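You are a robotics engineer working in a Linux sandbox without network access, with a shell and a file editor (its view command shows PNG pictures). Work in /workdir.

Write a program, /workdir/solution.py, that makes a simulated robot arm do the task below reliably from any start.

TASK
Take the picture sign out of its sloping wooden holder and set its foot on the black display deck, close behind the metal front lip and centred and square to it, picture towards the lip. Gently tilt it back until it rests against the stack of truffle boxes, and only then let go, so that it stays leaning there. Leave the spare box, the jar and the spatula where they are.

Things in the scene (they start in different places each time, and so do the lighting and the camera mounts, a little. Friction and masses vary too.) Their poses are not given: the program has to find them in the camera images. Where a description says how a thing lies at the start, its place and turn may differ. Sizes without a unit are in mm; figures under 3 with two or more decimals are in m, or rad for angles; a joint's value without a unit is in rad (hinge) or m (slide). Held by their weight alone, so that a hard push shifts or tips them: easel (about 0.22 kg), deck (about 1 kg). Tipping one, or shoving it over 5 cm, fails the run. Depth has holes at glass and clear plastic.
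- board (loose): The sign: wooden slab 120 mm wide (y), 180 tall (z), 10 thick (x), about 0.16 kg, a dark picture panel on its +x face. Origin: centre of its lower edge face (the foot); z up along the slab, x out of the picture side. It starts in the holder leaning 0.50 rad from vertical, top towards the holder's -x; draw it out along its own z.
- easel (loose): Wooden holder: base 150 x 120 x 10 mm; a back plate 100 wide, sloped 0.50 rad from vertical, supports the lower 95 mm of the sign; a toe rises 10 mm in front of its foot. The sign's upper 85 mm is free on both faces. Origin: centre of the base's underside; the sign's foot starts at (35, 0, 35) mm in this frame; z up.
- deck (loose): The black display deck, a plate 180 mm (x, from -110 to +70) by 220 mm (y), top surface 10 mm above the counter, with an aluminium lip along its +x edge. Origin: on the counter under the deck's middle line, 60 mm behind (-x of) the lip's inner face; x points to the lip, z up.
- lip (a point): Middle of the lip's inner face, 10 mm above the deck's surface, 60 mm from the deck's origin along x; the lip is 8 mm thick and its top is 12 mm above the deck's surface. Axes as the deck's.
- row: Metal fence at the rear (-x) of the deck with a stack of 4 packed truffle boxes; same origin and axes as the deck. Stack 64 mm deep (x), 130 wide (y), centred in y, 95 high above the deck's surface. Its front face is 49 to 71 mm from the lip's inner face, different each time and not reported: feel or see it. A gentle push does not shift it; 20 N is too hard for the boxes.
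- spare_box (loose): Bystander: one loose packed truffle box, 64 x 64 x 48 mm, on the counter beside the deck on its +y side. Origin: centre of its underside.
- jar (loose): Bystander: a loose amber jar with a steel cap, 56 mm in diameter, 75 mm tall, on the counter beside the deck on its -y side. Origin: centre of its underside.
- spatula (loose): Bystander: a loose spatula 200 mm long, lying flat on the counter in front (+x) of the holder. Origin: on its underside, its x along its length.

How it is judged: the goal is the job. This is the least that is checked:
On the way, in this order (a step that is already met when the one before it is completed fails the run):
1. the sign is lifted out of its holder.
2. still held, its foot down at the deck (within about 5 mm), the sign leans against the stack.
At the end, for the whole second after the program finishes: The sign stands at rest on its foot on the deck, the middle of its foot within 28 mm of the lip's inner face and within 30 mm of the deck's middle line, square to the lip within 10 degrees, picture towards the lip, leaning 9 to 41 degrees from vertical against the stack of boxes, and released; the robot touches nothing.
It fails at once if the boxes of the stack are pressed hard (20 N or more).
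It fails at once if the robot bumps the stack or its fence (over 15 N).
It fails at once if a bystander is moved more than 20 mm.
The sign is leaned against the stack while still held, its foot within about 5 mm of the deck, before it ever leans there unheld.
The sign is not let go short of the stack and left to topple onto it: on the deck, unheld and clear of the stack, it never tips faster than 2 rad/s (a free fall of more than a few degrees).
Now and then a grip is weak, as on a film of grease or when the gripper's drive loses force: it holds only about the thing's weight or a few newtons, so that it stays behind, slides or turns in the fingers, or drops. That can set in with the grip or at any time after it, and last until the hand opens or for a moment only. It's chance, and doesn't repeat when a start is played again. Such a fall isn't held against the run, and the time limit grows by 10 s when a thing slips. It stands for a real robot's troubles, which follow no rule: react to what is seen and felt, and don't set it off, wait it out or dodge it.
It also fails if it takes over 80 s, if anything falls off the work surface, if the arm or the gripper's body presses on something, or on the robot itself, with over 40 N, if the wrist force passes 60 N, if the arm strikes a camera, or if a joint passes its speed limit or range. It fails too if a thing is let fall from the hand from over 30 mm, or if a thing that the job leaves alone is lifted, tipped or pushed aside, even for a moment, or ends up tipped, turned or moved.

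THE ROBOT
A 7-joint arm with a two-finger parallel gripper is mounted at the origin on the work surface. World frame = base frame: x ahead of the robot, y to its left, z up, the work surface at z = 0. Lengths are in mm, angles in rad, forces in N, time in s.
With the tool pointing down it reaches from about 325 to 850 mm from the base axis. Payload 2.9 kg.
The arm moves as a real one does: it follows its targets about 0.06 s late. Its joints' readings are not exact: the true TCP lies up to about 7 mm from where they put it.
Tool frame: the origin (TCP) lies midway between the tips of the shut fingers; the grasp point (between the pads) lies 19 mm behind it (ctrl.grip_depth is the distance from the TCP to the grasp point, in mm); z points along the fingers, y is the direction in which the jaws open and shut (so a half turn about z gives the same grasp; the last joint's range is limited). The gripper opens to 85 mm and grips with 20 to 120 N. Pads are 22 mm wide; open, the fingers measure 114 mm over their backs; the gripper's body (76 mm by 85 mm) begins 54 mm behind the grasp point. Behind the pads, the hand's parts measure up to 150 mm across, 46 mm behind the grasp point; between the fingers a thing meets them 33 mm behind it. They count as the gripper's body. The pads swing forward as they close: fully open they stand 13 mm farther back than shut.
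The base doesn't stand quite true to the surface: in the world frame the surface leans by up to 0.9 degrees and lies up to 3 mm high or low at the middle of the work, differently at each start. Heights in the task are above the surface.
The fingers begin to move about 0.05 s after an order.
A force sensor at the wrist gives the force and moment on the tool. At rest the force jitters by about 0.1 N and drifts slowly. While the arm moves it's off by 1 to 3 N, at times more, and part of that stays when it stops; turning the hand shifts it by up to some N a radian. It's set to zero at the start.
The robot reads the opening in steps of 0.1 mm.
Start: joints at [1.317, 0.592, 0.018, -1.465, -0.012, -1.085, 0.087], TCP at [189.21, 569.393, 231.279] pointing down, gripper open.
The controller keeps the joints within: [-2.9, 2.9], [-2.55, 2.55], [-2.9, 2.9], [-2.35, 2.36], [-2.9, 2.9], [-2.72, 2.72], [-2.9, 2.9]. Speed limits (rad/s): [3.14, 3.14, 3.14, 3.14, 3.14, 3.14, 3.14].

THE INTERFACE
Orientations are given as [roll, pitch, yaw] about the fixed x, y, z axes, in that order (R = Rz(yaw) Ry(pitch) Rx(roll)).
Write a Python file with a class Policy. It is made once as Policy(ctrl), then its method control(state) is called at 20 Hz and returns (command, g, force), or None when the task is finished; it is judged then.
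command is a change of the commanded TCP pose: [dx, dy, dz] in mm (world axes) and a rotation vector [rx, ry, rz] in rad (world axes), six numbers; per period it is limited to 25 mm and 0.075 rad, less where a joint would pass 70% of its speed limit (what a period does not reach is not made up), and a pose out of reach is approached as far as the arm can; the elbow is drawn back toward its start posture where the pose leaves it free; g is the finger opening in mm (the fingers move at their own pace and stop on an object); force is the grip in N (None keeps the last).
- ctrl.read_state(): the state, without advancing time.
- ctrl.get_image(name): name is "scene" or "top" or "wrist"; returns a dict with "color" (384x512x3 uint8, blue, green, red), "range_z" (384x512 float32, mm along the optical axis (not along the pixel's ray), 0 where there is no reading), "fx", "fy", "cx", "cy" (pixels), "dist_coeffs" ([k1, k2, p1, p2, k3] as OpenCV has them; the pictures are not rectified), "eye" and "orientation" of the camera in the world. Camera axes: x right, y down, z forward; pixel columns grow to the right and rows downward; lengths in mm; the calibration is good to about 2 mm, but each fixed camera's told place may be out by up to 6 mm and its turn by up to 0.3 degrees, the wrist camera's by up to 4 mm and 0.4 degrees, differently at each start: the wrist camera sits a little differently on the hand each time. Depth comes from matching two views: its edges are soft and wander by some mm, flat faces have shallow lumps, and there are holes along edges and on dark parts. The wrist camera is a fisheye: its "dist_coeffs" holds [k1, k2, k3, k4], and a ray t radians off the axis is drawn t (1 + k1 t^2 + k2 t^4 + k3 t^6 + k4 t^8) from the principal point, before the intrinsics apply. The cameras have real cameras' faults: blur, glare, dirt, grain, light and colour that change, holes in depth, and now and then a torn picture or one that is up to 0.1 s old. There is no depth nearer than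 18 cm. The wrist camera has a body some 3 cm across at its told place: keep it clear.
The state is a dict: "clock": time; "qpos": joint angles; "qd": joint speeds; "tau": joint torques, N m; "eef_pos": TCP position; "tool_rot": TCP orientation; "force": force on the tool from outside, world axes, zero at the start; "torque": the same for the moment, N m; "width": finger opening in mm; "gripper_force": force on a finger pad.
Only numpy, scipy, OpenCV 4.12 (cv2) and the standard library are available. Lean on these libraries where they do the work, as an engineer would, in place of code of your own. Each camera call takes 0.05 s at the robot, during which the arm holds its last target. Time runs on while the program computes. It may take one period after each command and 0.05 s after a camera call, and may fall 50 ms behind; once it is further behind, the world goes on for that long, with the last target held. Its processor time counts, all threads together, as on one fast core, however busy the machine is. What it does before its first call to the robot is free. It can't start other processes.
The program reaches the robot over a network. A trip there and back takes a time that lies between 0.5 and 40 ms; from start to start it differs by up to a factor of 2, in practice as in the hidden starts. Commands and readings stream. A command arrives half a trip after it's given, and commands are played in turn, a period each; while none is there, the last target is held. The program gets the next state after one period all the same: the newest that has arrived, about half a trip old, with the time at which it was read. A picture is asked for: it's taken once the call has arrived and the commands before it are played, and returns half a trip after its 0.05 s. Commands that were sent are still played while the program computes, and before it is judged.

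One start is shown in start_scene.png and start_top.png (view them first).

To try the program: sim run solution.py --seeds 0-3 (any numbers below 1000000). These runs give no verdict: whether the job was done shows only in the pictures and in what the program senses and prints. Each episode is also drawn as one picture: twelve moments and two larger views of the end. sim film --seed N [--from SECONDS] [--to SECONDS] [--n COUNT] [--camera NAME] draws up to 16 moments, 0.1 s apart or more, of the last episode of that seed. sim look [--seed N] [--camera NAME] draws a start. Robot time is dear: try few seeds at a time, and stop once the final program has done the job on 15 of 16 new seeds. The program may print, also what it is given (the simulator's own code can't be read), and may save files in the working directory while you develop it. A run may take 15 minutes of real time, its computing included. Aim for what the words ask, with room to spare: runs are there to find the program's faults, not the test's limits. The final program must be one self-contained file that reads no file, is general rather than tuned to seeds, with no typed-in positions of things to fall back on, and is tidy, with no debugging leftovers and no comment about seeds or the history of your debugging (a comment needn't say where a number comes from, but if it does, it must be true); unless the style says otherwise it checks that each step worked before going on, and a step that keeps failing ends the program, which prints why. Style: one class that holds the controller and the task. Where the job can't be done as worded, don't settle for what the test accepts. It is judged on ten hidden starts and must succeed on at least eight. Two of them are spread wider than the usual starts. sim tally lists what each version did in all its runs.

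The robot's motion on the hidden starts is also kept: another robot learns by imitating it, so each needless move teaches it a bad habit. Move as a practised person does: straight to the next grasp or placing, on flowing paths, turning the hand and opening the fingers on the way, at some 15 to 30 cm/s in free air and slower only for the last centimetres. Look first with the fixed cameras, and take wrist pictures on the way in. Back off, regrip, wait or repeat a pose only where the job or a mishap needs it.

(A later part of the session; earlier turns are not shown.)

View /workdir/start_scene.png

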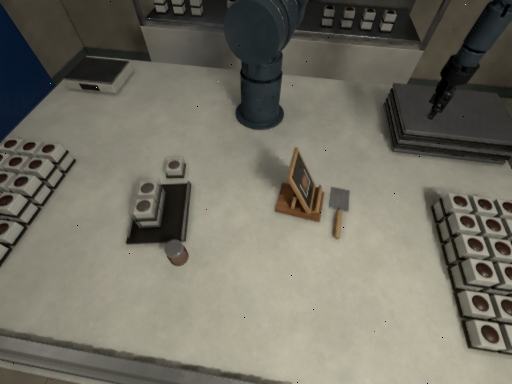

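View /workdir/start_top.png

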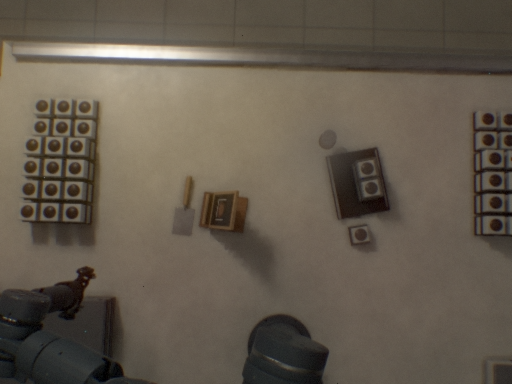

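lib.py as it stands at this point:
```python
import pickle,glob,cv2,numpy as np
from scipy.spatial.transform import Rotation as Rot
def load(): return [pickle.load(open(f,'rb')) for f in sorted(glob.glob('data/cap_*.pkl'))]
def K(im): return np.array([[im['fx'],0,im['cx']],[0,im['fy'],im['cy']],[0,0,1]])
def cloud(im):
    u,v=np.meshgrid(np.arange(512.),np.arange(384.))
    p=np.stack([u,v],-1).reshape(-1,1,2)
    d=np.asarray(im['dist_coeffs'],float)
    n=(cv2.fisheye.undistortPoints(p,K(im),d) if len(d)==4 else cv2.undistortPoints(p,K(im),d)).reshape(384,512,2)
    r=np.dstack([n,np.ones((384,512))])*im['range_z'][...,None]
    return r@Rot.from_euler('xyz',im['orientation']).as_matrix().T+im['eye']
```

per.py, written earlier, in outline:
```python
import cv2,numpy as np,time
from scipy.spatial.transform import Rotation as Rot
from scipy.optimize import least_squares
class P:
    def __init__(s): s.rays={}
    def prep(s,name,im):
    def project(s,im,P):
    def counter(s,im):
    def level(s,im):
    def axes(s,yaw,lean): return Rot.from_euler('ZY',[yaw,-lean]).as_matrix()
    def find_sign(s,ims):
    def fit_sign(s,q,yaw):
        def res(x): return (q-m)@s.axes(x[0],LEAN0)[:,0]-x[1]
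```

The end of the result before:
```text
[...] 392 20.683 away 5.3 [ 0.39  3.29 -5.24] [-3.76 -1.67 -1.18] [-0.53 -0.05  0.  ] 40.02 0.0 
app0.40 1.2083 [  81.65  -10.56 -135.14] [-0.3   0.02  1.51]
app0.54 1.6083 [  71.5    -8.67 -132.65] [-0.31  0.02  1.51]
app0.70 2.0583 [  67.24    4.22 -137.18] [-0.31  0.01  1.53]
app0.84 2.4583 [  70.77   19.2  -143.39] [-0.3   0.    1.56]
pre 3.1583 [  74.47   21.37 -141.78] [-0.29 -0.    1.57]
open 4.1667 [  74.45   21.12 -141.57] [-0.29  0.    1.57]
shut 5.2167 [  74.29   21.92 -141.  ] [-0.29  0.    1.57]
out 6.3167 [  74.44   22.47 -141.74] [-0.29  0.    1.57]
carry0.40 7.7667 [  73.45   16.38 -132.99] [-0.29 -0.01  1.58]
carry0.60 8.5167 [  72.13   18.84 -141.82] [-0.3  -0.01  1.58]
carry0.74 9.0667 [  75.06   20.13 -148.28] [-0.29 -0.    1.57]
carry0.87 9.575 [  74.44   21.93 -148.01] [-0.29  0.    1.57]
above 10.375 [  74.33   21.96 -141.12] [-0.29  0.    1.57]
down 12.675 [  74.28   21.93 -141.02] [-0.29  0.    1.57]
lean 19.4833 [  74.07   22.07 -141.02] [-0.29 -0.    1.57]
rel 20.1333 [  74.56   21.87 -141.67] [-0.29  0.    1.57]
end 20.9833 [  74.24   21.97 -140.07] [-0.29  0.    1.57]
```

```bash
cd /workdir; cat > v4.py <<'E'
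from lib import *
np.set_printoptions(precision=2,suppress=True,linewidth=200)
f=sorted(glob.glob('data/ex_*.pkl'))[2]
log,pics,info=pickle.load(open(f,'rb'))
pq=log[0][1]
for i,(st,q,tag,g) in enumerate(log):
    if 78<i<90 or 222<i<275 or 340<i<380: print(i,tag,'%.3f'%q[4],st['eef_pos'],st['eef_pos']-pq[:3],st['force'],st['torque'],round(st['width'],1),round(st['gripper_force'],1))
    pq=q
E
python3 v4.py
```

View /workdir/pics/w2.png

```text
79 close 0.500 [551.42 182.12 155.41] [-0.68  1.09 -3.01] [-4.67 -0.5  -1.8 ] [-0.43  0.15 -0.01] 31.7 0.0
80 close 0.500 [551.81 181.97 156.24] [-0.29  0.94 -2.19] [-4.61 -0.26 -2.  ] [-0.43  0.13 -0.02] 24.3 0.0
81 close 0.500 [552.2  181.77 157.03] [ 0.1   0.74 -1.39] [-4.17 -0.42 -1.71] [-0.43  0.14 -0.02] 16.7 0.0
82 close 0.500 [552.48 182.05 157.95] [ 0.39  1.02 -0.47] [-4.9   1.14  9.08] [ 1.63 -0.53  0.36] 9.8 40.9
83 close 0.500 [553.14 182.19 158.79] [1.04 1.16 0.37] [-3.29 -0.25 -2.49] [-0.53 -0.07 -0.1 ] 9.5 38.9
84 close 0.500 [552.92 181.8  158.69] [0.83 0.78 0.27] [-4.87  0.25 -1.03] [-0.09 -0.01  0.07] 9.5 39.3
85 close 0.500 [552.92 181.54 158.75] [0.82 0.51 0.33] [-4.33  0.3  -2.52] [-0.37 -0.02 -0.02] 9.5 39.1
86 close 0.500 [552.86 181.44 158.75] [0.77 0.41 0.33] [-4.47  0.77 -1.84] [-0.28 -0.01 -0.01] 9.5 39.1
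87 close 0.500 [552.85 181.41 158.73] [0.76 0.38 0.31] [-4.38  0.87 -1.51] [-0.22 -0.05  0.01] 9.5 39.3
88 close 0.500 [552.86 181.43 158.75] [0.77 0.41 0.32] [-4.29  0.24 -1.3 ] [-0.25 -0.02  0.01] 9.5 39.2
89 close 0.500 [552.87 181.42 158.75] [0.78 0.39 0.33] [-4.29  0.58 -1.75] [-0.22 -0.02  0.02] 9.5 39.2
223 down 0.100 [ 540.74 -126.65  153.58] [0.89 0.6  0.86] [-3.03 -0.59 -2.74] [-0.16 -0.02 -0.02] 9.5 38.7
224 down 0.100 [ 540.76 -126.65  153.1 ] [0.91 0.59 0.89] [-2.78 -0.79 -2.53] [-0.16 -0.02 -0.01] 9.5 38.7
225 down 0.100 [ 540.76 -126.65  152.6 ] [0.92 0.59 0.88] [-3.52 -0.62 -2.31] [-0.16 -0.01 -0.01] 9.5 38.7
226 down 0.100 [ 540.77 -126.65  152.1 ] [0.93 0.59 0.88] [-3.27 -0.21 -1.69] [-0.14 -0.02 -0.01] 9.5 38.7
227 down 0.100 [ 540.64 -126.91  151.65] [0.79 0.33 0.93] [-3.5  -0.02 -0.16] [ 0.07 -0.06  0.01] 9.5 39.1
228 down 0.100 [ 540.68 -127.25  151.5 ] [ 0.83 -0.01  1.29] [-3.61  0.46  3.51] [0.53 0.   0.07] 9.5 39.8
229 down 0.100 [ 540.67 -127.33  151.39] [ 0.82 -0.09  1.17] [-5.24  0.27  8.65] [0.69 0.21 0.1 ] 9.5 40.6
230 down 0.100 [ 540.7  -127.38  151.36] [ 0.85 -0.14  1.15] [-5.27  0.47  9.42] [0.75 0.23 0.11] 9.5 40.8
231 down 0.100 [ 540.67 -127.41  151.36] [ 0.82 -0.17  1.14] [-5.26  0.55  9.33] [0.76 0.19 0.1 ] 9.5 40.8
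232 down 0.100 [ 540.69 -127.39  151.37] [ 0.85 -0.15  1.15] [-5.17  0.47  9.12] [0.72 0.2  0.11] 9.5 40.8
233 down 0.100 [ 540.68 -127.41  151.36] [ 0.83 -0.16  1.15] [-5.15  0.76  9.32] [0.76 0.18 0.11] 9.5 40.8
234 up 0.100 [ 540.67 -127.43  151.36] [ 0.82 -0.19  1.14] [-5.07  0.87  9.11] [0.79 0.17 0.12] 9.5 40.9
235 up 0.100 [ 540.67 -127.44  151.36] [ 0.82 -0.19  0.95] [-5.14  0.8   8.87] [0.79 0.16 0.11] 9.5 40.9
236 up 0.100 [ 540.66 -127.45  151.36] [ 0.81 -0.2   0.74] [-5.04  0.96  8.84] [0.8  0.15 0.12] 9.5 40.9
237 up 0.100 [ 540.66 -127.45  151.36] [ 0.81 -0.21  0.54] [-5.2   1.17  8.86] [0.81 0.14 0.11] 9.5 40.9
238 up 0.100 [ 540.66 -127.47  151.36] [ 0.81 -0.22  0.34] [-4.93  1.18  8.7 ] [0.82 0.13 0.12] 9.5 40.9
239 up 0.100 [ 540.65 -127.48  151.35] [ 0.8  -0.23  0.14] [-4.94  0.82  8.75] [0.85 0.12 0.1 ] 9.5 41.0
240 up 0.100 [ 540.65 -127.48  151.36] [ 0.8  -0.24 -0.06] [-4.75  0.86  8.48] [0.85 0.11 0.11] 9.5 40.9
241 up 0.100 [ 540.65 -127.49  151.35] [ 0.8  -0.25 -0.26] [-5.09  1.21  8.66] [0.86 0.11 0.11] 9.5 41.0
242 up 0.100 [ 540.64 -127.5   151.35] [ 0.79 -0.26 -0.46] [-4.98  1.43  8.62] [0.87 0.1  0.1 ] 9.5 41.0
243 up 0.100 [ 540.64 -127.45  151.35] [ 0.8  -0.21 -0.66] [-4.72  1.09  9.25] [0.77 0.13 0.1 ] 9.5 41.0
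244 up 0.100 [ 540.61 -127.36  151.35] [ 0.76 -0.12 -0.86] [-5.1   0.54  8.37] [0.64 0.15 0.09] 9.5 40.7
245 up 0.100 [ 540.59 -127.39  151.34] [ 0.74 -0.15 -1.07] [-5.15  0.48  8.61] [0.73 0.15 0.1 ] 9.5 40.7
246 up 0.100 [ 540.59 -127.37  151.35] [ 0.75 -0.13 -1.26] [-5.19  0.49  8.32] [0.68 0.12 0.1 ] 9.5 40.6
247 up 0.100 [ 540.59 -127.38  151.35] [ 0.74 -0.14 -1.47] [-4.85  0.7   8.37] [0.71 0.14 0.1 ] 9.5 40.7
248 up 0.100 [ 540.58 -127.41  151.34] [ 0.73 -0.16 -1.67] [-4.97  0.87  8.49] [0.73 0.11 0.1 ] 9.5 40.7
249 up 0.100 [ 540.58 -127.4   151.35] [ 0.73 -0.16 -1.87] [-4.76  0.66  8.19] [0.72 0.11 0.1 ] 9.5 40.7
250 up 0.100 [ 540.58 -127.41  151.35] [ 0.73 -0.17 -2.07] [-5.11  0.66  8.45] [0.74 0.11 0.1 ] 9.5 40.7
251 up 0.100 [ 540.57 -127.42  151.34] [ 0.72 -0.18 -2.27] [-4.79  0.82  8.12] [0.75 0.09 0.1 ] 9.5 40.7
252 up 0.100 [ 540.57 -127.43  151.35] [ 0.72 -0.18 -2.47] [-4.96  0.85  8.25] [0.75 0.09 0.1 ] 9.5 40.7
253 up 0.100 [ 540.57 -127.43  151.35] [ 0.72 -0.19 -2.67] [-4.41  0.92  8.27] [0.76 0.08 0.1 ] 9.5 40.7
254 up 0.100 [ 540.57 -127.44  151.34] [ 0.72 -0.2  -2.87] [-4.84  0.75  8.17] [0.77 0.07 0.1 ] 9.5 40.7
255 up 0.100 [ 540.56 -127.45  151.34] [ 0.71 -0.2  -2.87] [-4.73  1.    7.98] [0.78 0.07 0.1 ] 9.5 40.7
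256 up 0.100 [ 540.56 -127.45  151.34] [ 0.71 -0.21 -2.87] [-4.63  1.14  7.8 ] [0.79 0.06 0.1 ] 9.5 40.8
257 up 0.100 [ 540.56 -127.46  151.34] [ 0.71 -0.22 -2.87] [-4.71  1.09  7.7 ] [0.79 0.07 0.1 ] 9.5 40.7
258 up 0.100 [ 540.56 -127.47  151.34] [ 0.71 -0.22 -2.87] [-4.47  0.83  8.04] [0.81 0.06 0.1 ] 9.5 40.8
259 tilt 0.100 [ 540.55 -127.47  151.34] [ 0.7  -0.23 -2.87] [-4.63  1.24  7.68] [0.81 0.05 0.1 ] 9.5 40.8
260 tilt 0.105 [ 540.55 -127.48  151.34] [ 0.7  -0.24 -2.87] [-4.2   0.82  7.85] [0.83 0.04 0.1 ] 9.5 40.8
261 tilt 0.110 [ 540.55 -127.49  151.34] [ 0.56  0.44 -2.83] [-4.45  0.48  7.52] [0.74 0.05 0.09] 9.5 40.8
262 tilt 0.115 [ 540.54 -127.19  151.35] [ 0.4   1.42 -2.77] [-5.15 -0.45  8.75] [0.15 0.29 0.06] 9.5 40.4
263 tilt 0.120 [ 540.05 -127.39  151.29] [-0.24  1.91 -2.78] [-2.13 -0.13  2.72] [-0.07 -0.38 -0.05] 9.5 39.5
264 tilt 0.125 [ 538.99 -128.39  151.35] [-1.44  1.58 -2.66] [-1.85 -0.21  1.42] [ 0.05 -0.47 -0.03] 9.5 39.2
265 tilt 0.130 [ 538.22 -129.05  152.05] [-2.36  1.61 -1.9 ] [-4.39 -0.63 -1.73] [-0.19  0.09  0.01] 9.5 38.8
266 tilt 0.135 [ 538.98 -129.37  152.88] [-1.74  1.97 -1.  ] [-3.54 -0.51 -1.7 ] [-0.17 -0.   -0.01] 9.5 38.8
267 tilt 0.140 [ 540.19 -129.88  153.26] [-0.68  2.14 -0.55] [-3.52 -0.09 -2.09] [-0.16 -0.04 -0.01] 9.5 38.8
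268 tilt 0.145 [ 541.03 -130.76  153.37] [ 0.02  1.94 -0.38] [-3.46 -0.45 -2.04] [-0.2  -0.05 -0.02] 9.5 38.8
269 tilt 0.150 [ 541.34 -131.8   153.4 ] [ 0.18  1.58 -0.27] [-2.95 -0.6  -2.75] [-0.22 -0.03 -0.01] 9.5 38.8
270 tilt 0.155 [ 541.43 -132.81  153.35] [ 0.13  1.26 -0.24] [-3.74  0.2  -2.95] [-0.23 -0.02 -0.  ] 9.5 38.8
271 tilt 0.160 [ 541.54 -133.71  153.3 ] [ 0.1   1.03 -0.21] [-3.78 -0.11 -2.79] [-0.23 -0.02 -0.01] 9.5 38.8
272 tilt 0.165 [ 541.75 -134.54  153.31] [ 0.16  0.88 -0.12] [-3.52  0.11 -2.68] [-0.25 -0.02  0.  ] 9.5 38.8
273 tilt 0.170 [ 542.01 -135.29  153.33] [ 0.27  0.81 -0.  ] [-3.04 -0.16 -2.58] [-0.25 -0.03 -0.01] 9.5 38.8
274 tilt 0.175 [ 542.24 -136.01  153.35] [0.36 0.77 0.11] [-2.8  -0.43 -2.83] [-0.26 -0.03 -0.01] 9.5 38.8
341 tilt 0.510 [ 551.77 -179.48  139.99] [0.62 0.93 0.63] [-3.05 -0.87 -3.93] [-0.71 -0.1  -0.  ] 9.5 38.9
342 tilt 0.515 [ 551.9  -180.1   139.67] [0.62 0.92 0.63] [-2.76 -0.49 -3.21] [-0.73 -0.11 -0.01] 9.5 38.9
343 tilt 0.520 [ 552.03 -180.71  139.35] [0.62 0.92 0.63] [-2.97 -1.31 -3.54] [-0.74 -0.11 -0.01] 9.5 38.9
344 tilt 0.525 [ 552.15 -181.31  139.03] [0.62 0.92 0.64] [-3.02 -1.28 -3.57] [-0.73 -0.1  -0.01] 9.5 38.9
345 tilt 0.530 [ 552.24 -181.79  138.75] [0.58 1.05 0.68] [-3.54 -0.78 -2.82] [-0.52 -0.09  0.03] 9.5 39.0
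346 tilt 0.535 [ 552.32 -182.11  138.51] [0.52 1.33 0.78] [-3.03  0.23 -2.5 ] [-0.31 -0.06  0.08] 9.5 39.0
347 tilt 0.540 [ 552.4  -182.41  138.27] [0.47 1.64 0.87] [-3.6   0.93 -1.75] [-0.07 -0.02  0.12] 9.5 39.1
348 tilt 0.545 [ 552.47 -182.72  138.02] [0.42 1.93 0.96] [-3.86  1.42 -0.54] [0.24 0.02 0.19] 9.5 39.3
349 tilt 0.550 [ 552.55 -183.05  137.79] [0.37 2.2  1.06] [-4.64  2.71  0.33] [0.57 0.07 0.25] 9.5 39.7
350 tilt 0.555 [ 552.63 -183.39  137.55] [0.33 2.46 1.16] [-5.02  3.45  1.68] [0.93 0.14 0.32] 9.5 40.4
351 tilt 0.560 [ 552.73 -183.74  137.29] [0.29 2.7  1.25] [-5.55  4.89  2.89] [1.3  0.19 0.38] 9.5 41.3
352 tilt 0.565 [ 553.02 -184.36  136.91] [0.47 2.67 1.22] [-4.81  4.04  1.41] [1.06 0.08 0.28] 9.5 40.9
353 tilt 0.570 [ 553.28 -185.13  136.52] [0.6  2.5  1.18] [-4.47  3.37  1.13] [1.01 0.04 0.24] 9.5 40.7
354 tilt 0.575 [ 553.44 -185.77  136.18] [0.63 2.44 1.2 ] [-3.91  3.53  1.64] [1.11 0.03 0.22] 9.5 40.6
355 tilt 0.580 [ 553.57 -186.29  135.86] [0.63 2.52 1.24] [-4.1   3.6   2.07] [1.16 0.06 0.21] 9.5 40.5
356 tilt 0.585 [ 553.68 -186.74  135.54] [0.62 2.65 1.28] [-4.66  4.82  2.24] [1.25 0.08 0.21] 9.5 40.4
357 tilt 0.590 [ 553.79 -187.22  135.2 ] [0.61 2.76 1.31] [-4.03  4.61  2.67] [1.3  0.1  0.18] 9.5 40.3
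358 tilt 0.595 [ 553.91 -187.73  134.87] [0.61 2.83 1.34] [-4.48  4.58  3.09] [1.34 0.14 0.16] 9.5 40.1
359 tilt 0.600 [ 554.04 -188.24  134.53] [0.61 2.9  1.37] [-4.17  4.87  3.13] [1.37 0.16 0.14] 9.5 39.9
360 tilt 0.605 [ 554.16 -188.75  134.19] [0.6  2.97 1.4 ] [-4.34  5.19  3.19] [1.42 0.2  0.11] 9.5 39.7
361 tilt 0.610 [ 554.24 -189.18  133.95] [0.56 3.12 1.54] [-5.01  5.6   6.35] [1.65 0.3  0.11] 9.5 40.0
362 tilt 0.615 [ 554.32 -189.59  133.91] [0.52 3.29 1.88] [-5.44  5.82  8.2 ] [1.7  0.42 0.12] 9.5 40.2
363 hold 0.615 [ 554.45 -190.05  133.87] [0.53 3.41 2.22] [-6.33  6.02 10.19] [1.75 0.54 0.16] 9.5 40.3
364 hold 0.615 [ 554.65 -190.54  133.51] [0.73 2.91 1.86] [-5.52  4.96 13.59] [2.83 0.5  0.06] 9.5 40.9
365 hold 0.615 [ 554.56 -190.73  133.26] [0.64 2.72 1.61] [-3.75  6.78 16.73] [ 3.71  0.32 -0.19] 9.5 41.7
366 hold 0.615 [ 554.61 -190.67  133.32] [0.68 2.78 1.67] [-5.51  5.04 12.34] [2.88 0.55 0.07] 9.5 41.3
367 hold 0.615 [ 554.65 -190.61  133.35] [0.73 2.85 1.71] [-6.75  3.26 12.66] [2.59 0.73 0.24] 9.5 41.5
368 hold 0.615 [ 554.63 -190.65  133.32] [0.71 2.8  1.67] [-6.    4.69 13.48] [2.92 0.62 0.13] 9.5 41.4
369 open 0.615 [ 554.66 -190.61  133.33] [0.74 2.84 1.68] [-6.99  2.95 13.37] [2.61 0.81 0.28] 9.5 41.4
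370 open 0.615 [ 554.83 -190.54  133.35] [0.91 2.91 1.7 ] [-6.51  2.13 13.  ] [2.45 0.8  0.32] 9.5 41.4
371 open 0.615 [ 555.53 -191.66  132.37] [1.6  1.79 0.73] [-2.5  -2.38 -1.97] [-0.61 -0.09 -0.01] 15.5 0.0
372 open 0.615 [ 554.77 -191.87  132.05] [0.85 1.58 0.41] [-4.82 -1.73 -2.65] [-0.59  0.04  0.07] 22.9 0.0
373 open 0.615 [ 555.24 -192.37  132.35] [1.32 1.08 0.7 ] [-3.56 -2.08 -1.97] [-0.57 -0.07 -0.02] 30.4 0.0
374 open 0.615 [ 555.34 -192.27  132.64] [1.41 1.18 0.99] [-3.63 -1.46 -1.74] [-0.53 -0.03  0.01] 37.8 0.0
375 open 0.615 [ 555.38 -192.05  132.38] [1.46 1.4  0.73] [-2.74 -1.73 -1.92] [-0.52 -0.06 -0.01] 39.9 0.0
376 open 0.615 [ 555.1  -192.38  132.09] [1.18 1.07 0.44] [-3.02 -1.35 -2.61] [-0.56 -0.05  0.  ] 40.0 0.0
377 open 0.615 [ 555.15 -192.82  132.2 ] [1.22 0.63 0.55] [-2.91 -1.51 -2.12] [-0.55 -0.05 -0.01] 40.0 0.0
378 open 0.615 [ 555.15 -193.01  132.21] [1.23 0.44 0.57] [-3.15 -1.54 -1.95] [-0.54 -0.06 -0.  ] 40.0 0.0
379 open 0.615 [ 555.03 -193.01  132.02] [1.11 0.44 0.37] [-3.48 -1.18 -2.19] [-0.54 -0.04 -0.01] 40.0 0.0
```

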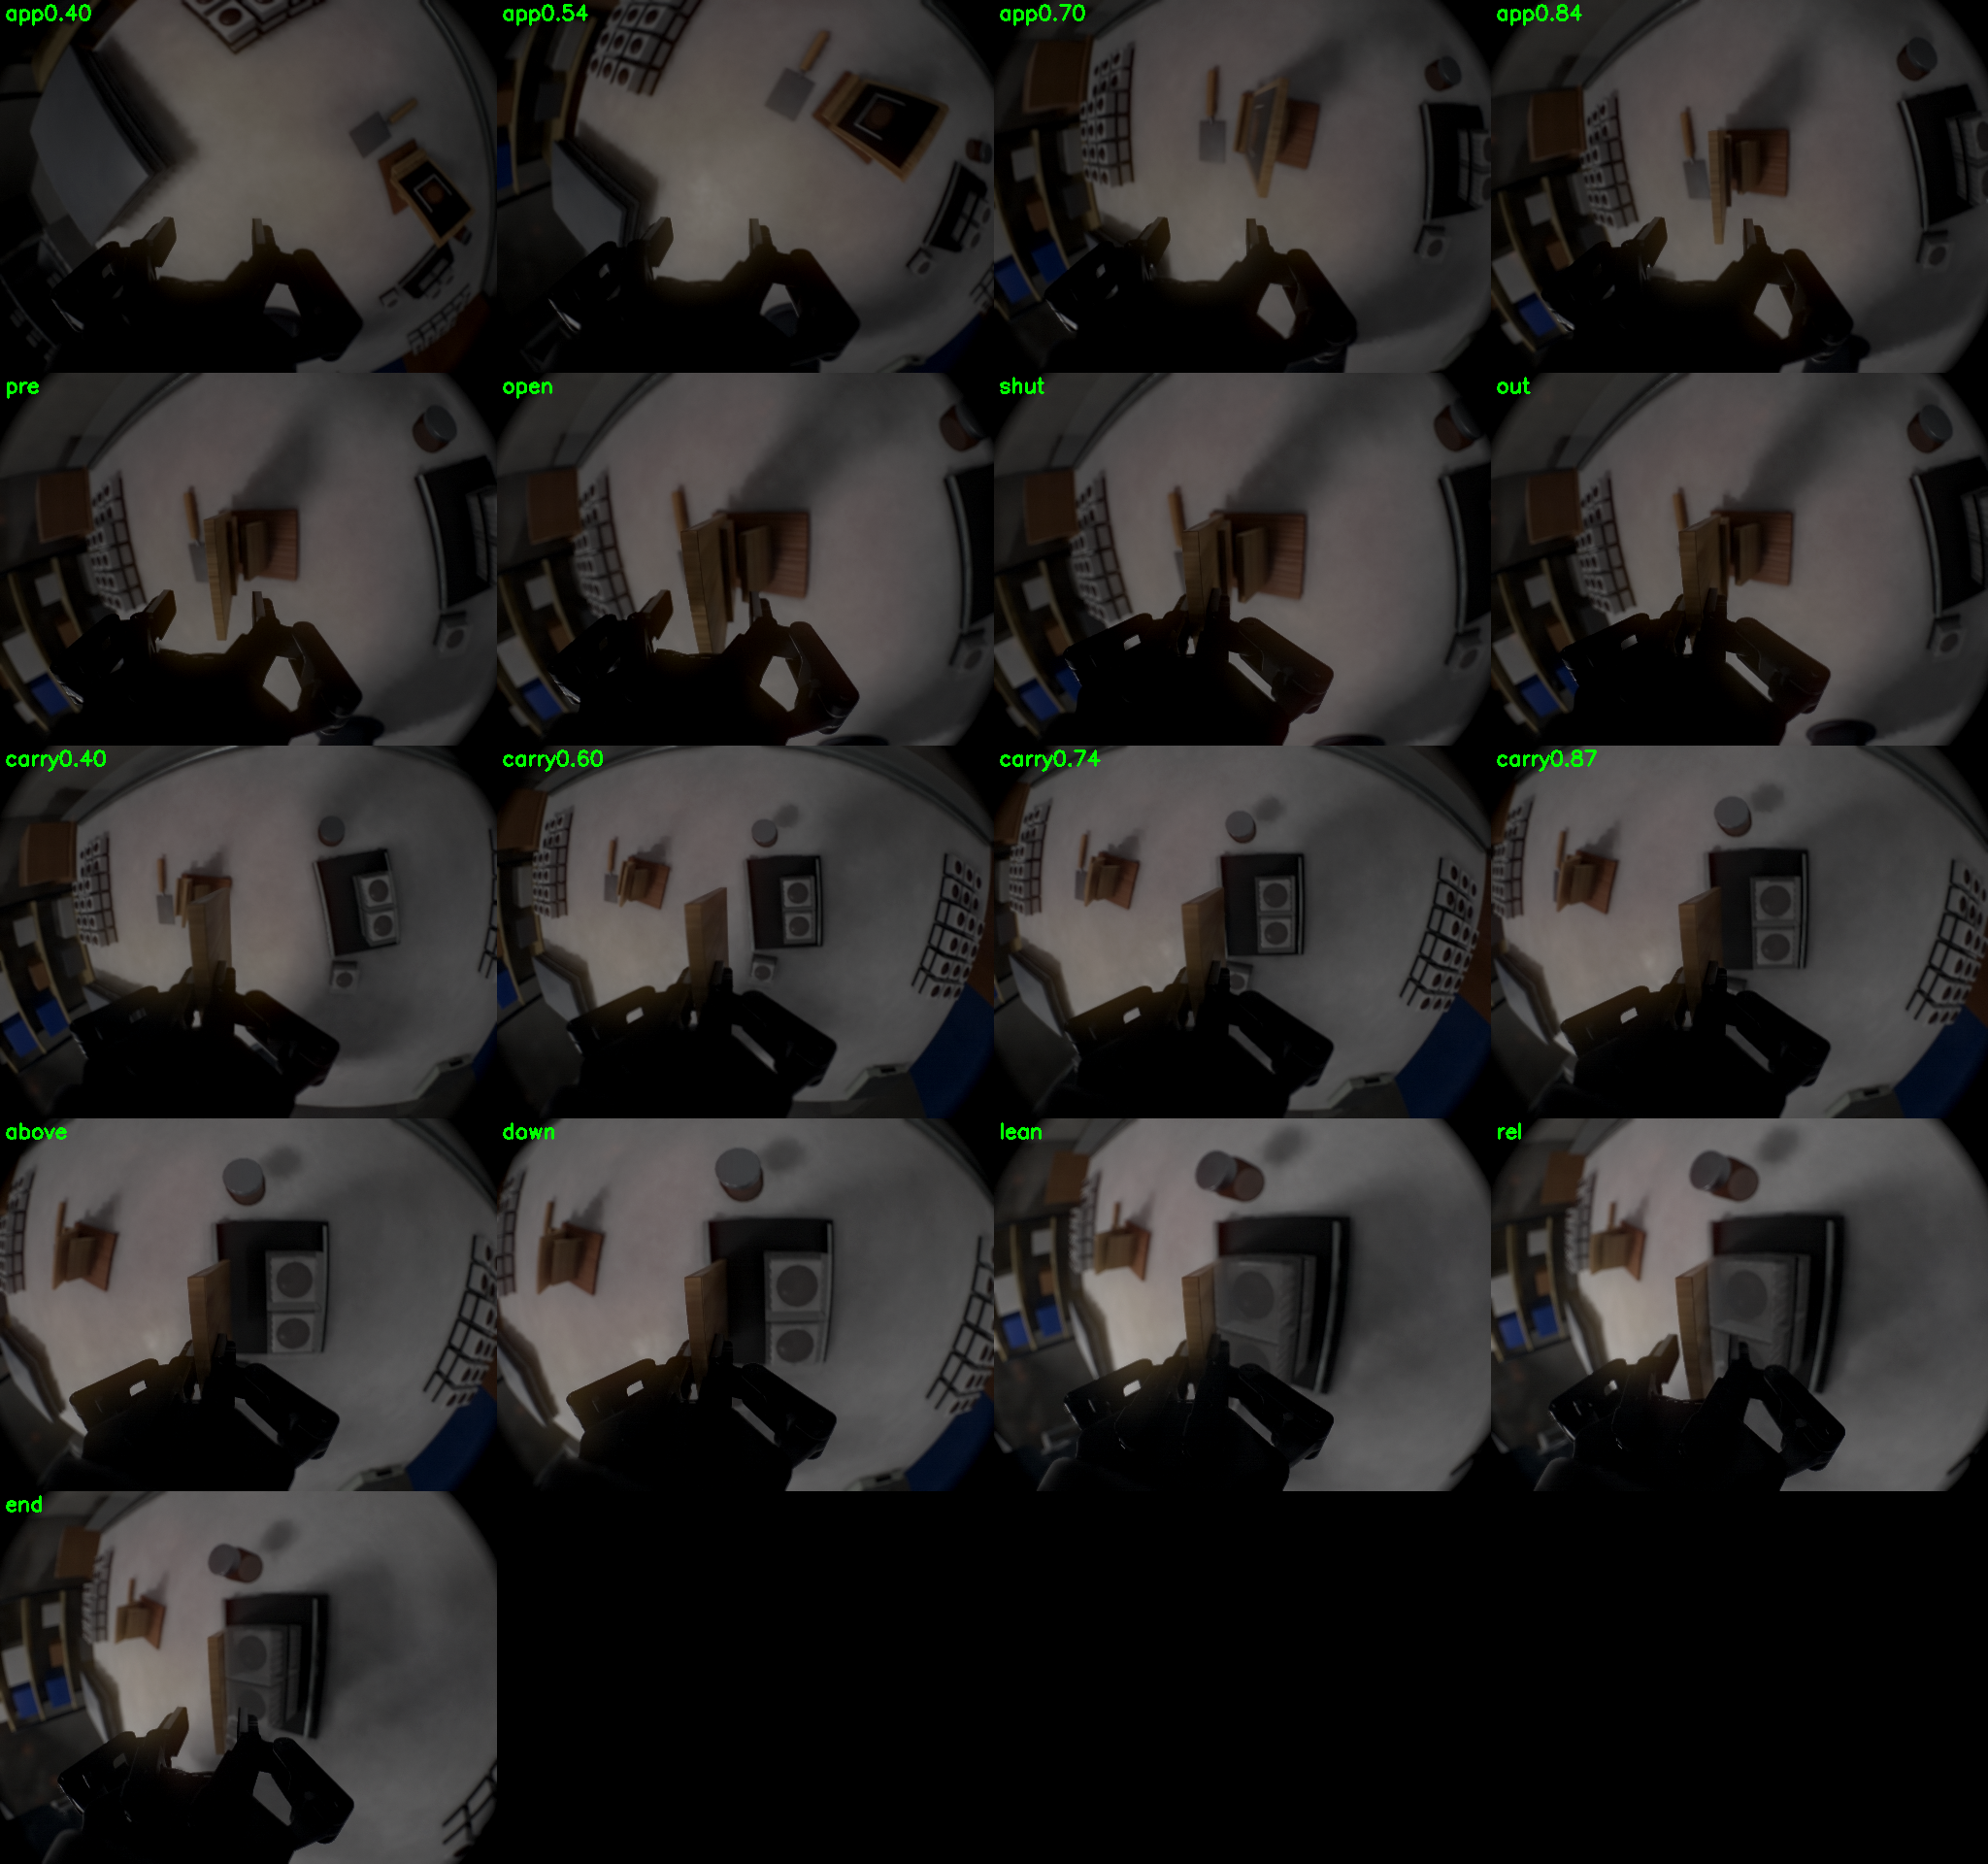

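```bash
cd /workdir; cat > v5.py <<'E'
from lib import *
from per import P
D=load(); s=P(); out=[]
for d in D:
    im=s.prep('wrist',d['wrist']); st=d['state']; R=Rot.from_euler('xyz',st['tool_rot']).as_matrix()
    c=im['color'][200:300,110:340]; c=(255*(c/255.)**.6).astype('u1'); c=cv2.resize(c,None,fx=4,fy=4,interpolation=cv2.INTER_CUBIC)
    for y in(-1,1):
        p=np.array([[x,y*42.7,z] for x,z in((11,-50),(11,-13),(-11,-13),(-11,-50))])@R.T+st['eef_pos']
        uv=(s.project(im,p)-[110,200]+.5)*4-.5; cv2.polylines(c,[uv.round().astype('i4')],False,(0,255,0),1)
    out.append(c)
cv2.imwrite('pics/d.png',np.vstack([np.hstack(out[i:i+2]) for i in range(0,8,2)]))
out=[]
for k,f in enumerate(sorted(glob.glob('data/ex_*.pkl'))):
    log,pics,info=pickle.load(open(f,'rb'))
    for tag,n,im,st,q in pics:
        if n=='wrist':
            i=s.prep(n,im); c=s.counter(i); print(k,tag,c.round(4),(c@[550,100,1]).round(1))
            if tag in('carry0.87','above'):
                c=im['color'][10:270,180:440]; c=(255*(c/255.)**.6).astype('u1');out.append(cv2.resize(c,None,fx=2.5,fy=2.5,interpolation=cv2.INTER_CUBIC))
cv2.imwrite('pics/d2.png',np.vstack([np.hstack(out[0::2]),np.hstack(out[1::2])]))
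E
python3 v5.py
```

View /workdir/pics/d.png

View /workdir/pics/d2.png

```text
0 app0.40 [8.0000e-04 1.4700e-02 1.3438e+00] 3.3
0 app0.54 [0.0034 0.0126 1.261 ] 4.4
0 app0.70 [0.0045 0.0109 0.8796] 4.4
0 app0.84 [0.0054 0.01   0.2504] 4.2
0 pre [ 0.006   0.0101 -0.0795] 4.2
0 open [ 0.0063  0.0107 -0.2895] 4.2
0 shut [ 0.0072  0.0103 -0.7702] 4.2
0 out [ 0.0068  0.0098 -0.4543] 4.3
0 carry0.40 [ 0.0084  0.0104 -0.7203] 4.9
0 carry0.60 [ 0.0094  0.0144 -2.1172] 4.5
0 carry0.74 [ 0.0089  0.0158 -2.7198] 3.7
0 carry0.87 [ 0.0084  0.0164 -2.9728] 3.3
0 above [ 0.0081  0.0168 -3.1475] 3.0
0 down [ 0.0075  0.0172 -3.2053] 2.6
0 lean [ 0.0117  0.015  -3.5276] 4.4
0 rel [ 0.0118  0.0149 -3.5099] 4.5
0 end [ 0.0131  0.0114 -2.734 ] 5.6
1 app0.40 [ 0.0117  0.0124 -5.7055] 2.0
1 app0.54 [ 0.0107  0.0069 -4.8848] 1.7
1 app0.70 [ 6.600e-03  3.000e-03 -4.638e+00] -0.7
1 app0.84 [ 4.8000e-03  2.7000e-03 -4.6459e+00] -1.8
1 pre [ 4.8000e-03  3.0000e-03 -4.5671e+00] -1.7
1 open [ 5.6000e-03  3.7000e-03 -4.7071e+00] -1.2
1 shut [ 6.0000e-03  3.0000e-03 -4.8761e+00] -1.3
1 out [ 5.5000e-03  2.2000e-03 -4.8225e+00] -1.6
1 carry0.40 [ 8.1000e-03  1.8000e-03 -4.2946e+00] 0.3
1 carry0.60 [ 0.0108  0.0063 -4.4114] 2.2
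1 carry0.74 [ 0.0103  0.0087 -4.5056] 2.0
1 carry0.87 [ 0.0097  0.0093 -4.6737] 1.6
1 above [ 0.0091  0.0098 -4.7004] 1.3
1 down [ 0.0082  0.01   -4.6674] 0.8
1 lean [ 0.0084  0.0068 -3.9444] 1.4
1 rel [ 0.0078  0.0068 -3.6824] 1.3
1 end [ 0.0076  0.0057 -3.589 ] 1.2
2 app0.40 [-8.2000e-03  3.3000e-03  5.7933e+00] 1.6
2 app0.54 [-6.3000e-03  8.0000e-04  6.1208e+00] 2.7
2 app0.70 [-6.3000e-03 -1.7000e-03  6.4663e+00] 2.8
2 app0.84 [-6.400e-03 -2.400e-03  6.336e+00] 2.6
2 pre [-5.7000e-03 -2.3000e-03  5.9097e+00] 2.6
2 open [-5.6000e-03 -1.1000e-03  5.6176e+00] 2.4
2 shut [-5.1000e-03 -1.6000e-03  5.4423e+00] 2.5
2 out [-4.9000e-03 -2.6000e-03  5.6201e+00] 2.7
2 carry0.40 [-6.3000e-03 -4.5000e-03  6.2472e+00] 2.3
2 carry0.60 [-7.7000e-03 -4.6000e-03  6.3622e+00] 1.7
2 carry0.74 [-7.6000e-03 -4.6000e-03  5.9137e+00] 1.3
2 carry0.87 [-7.600e-03 -3.800e-03  5.676e+00] 1.1
2 above [-7.5000e-03 -3.3000e-03  5.4934e+00] 1.0
2 down [-7.3000e-03 -3.0000e-03  5.1986e+00] 0.9
2 lean [-0.0061 -0.0051  5.0177] 1.1
2 rel [-0.0057 -0.0054  4.7045] 1.0
2 end [-0.0066 -0.0055  5.2363] 1.0
```

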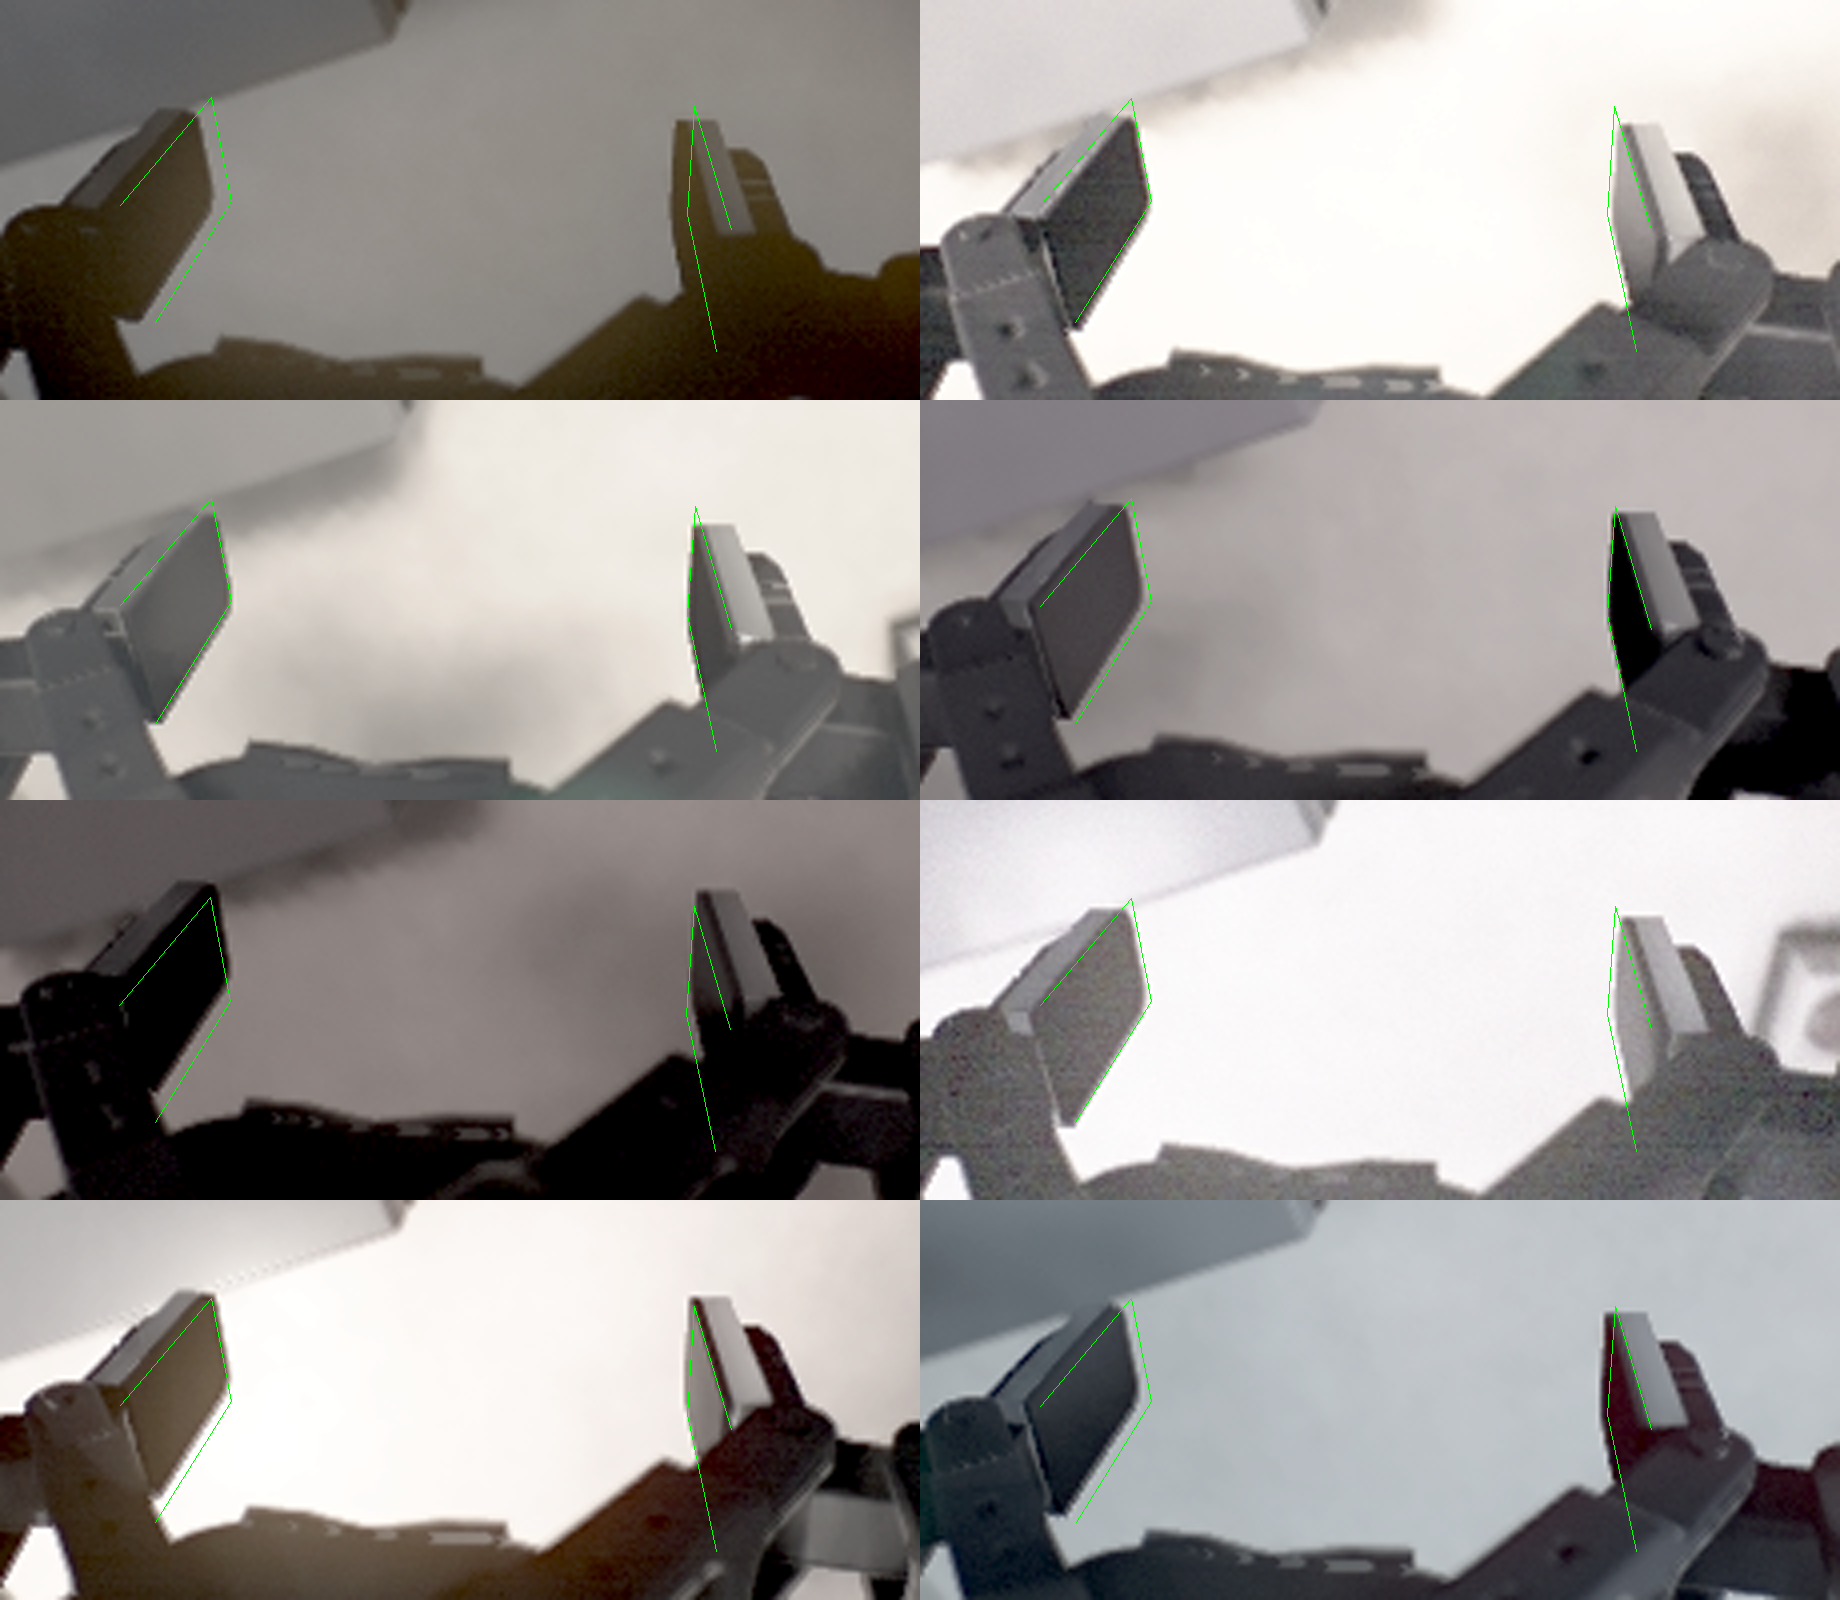

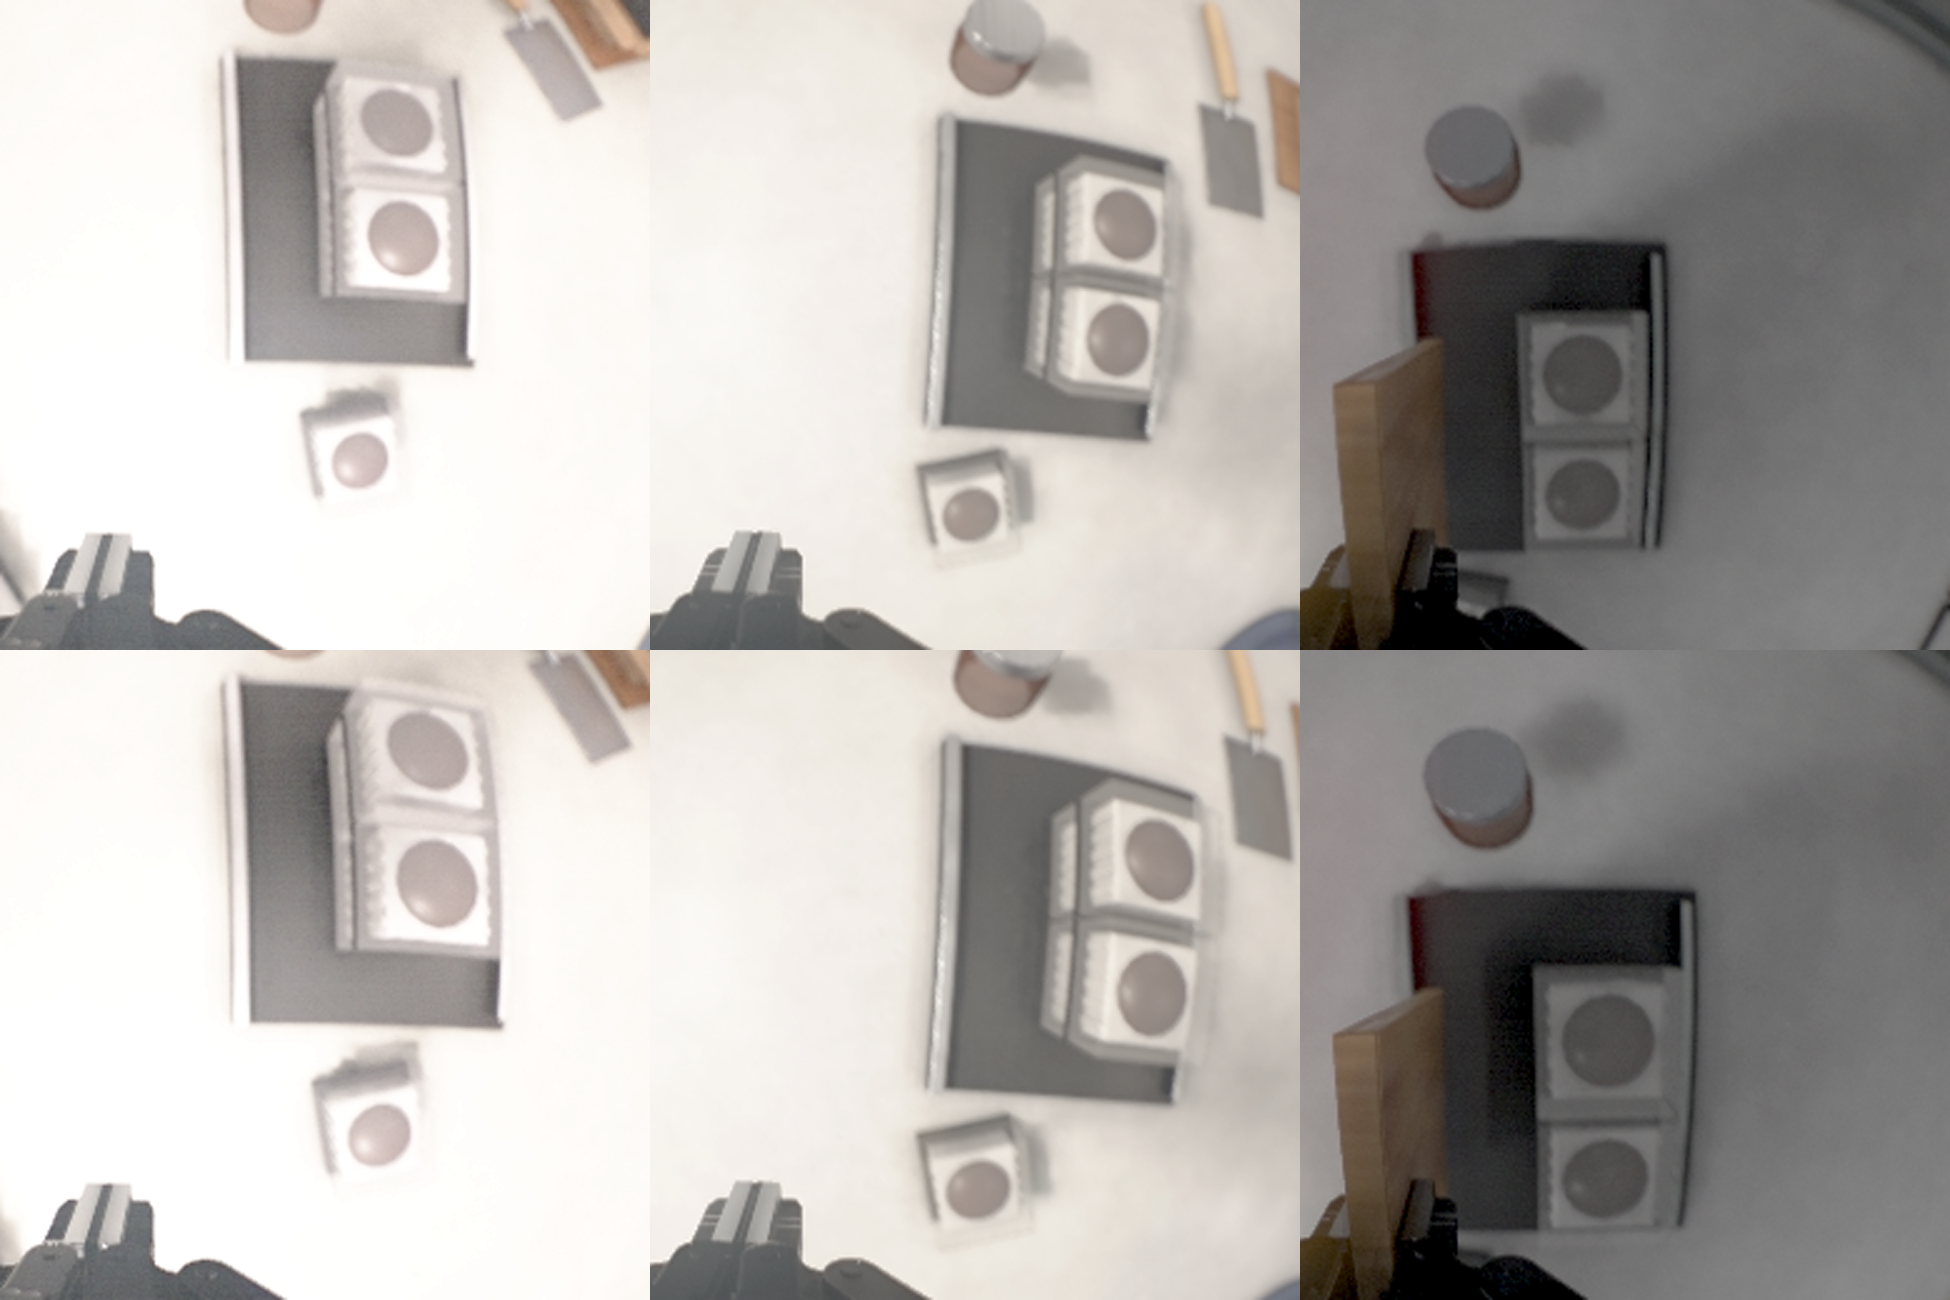

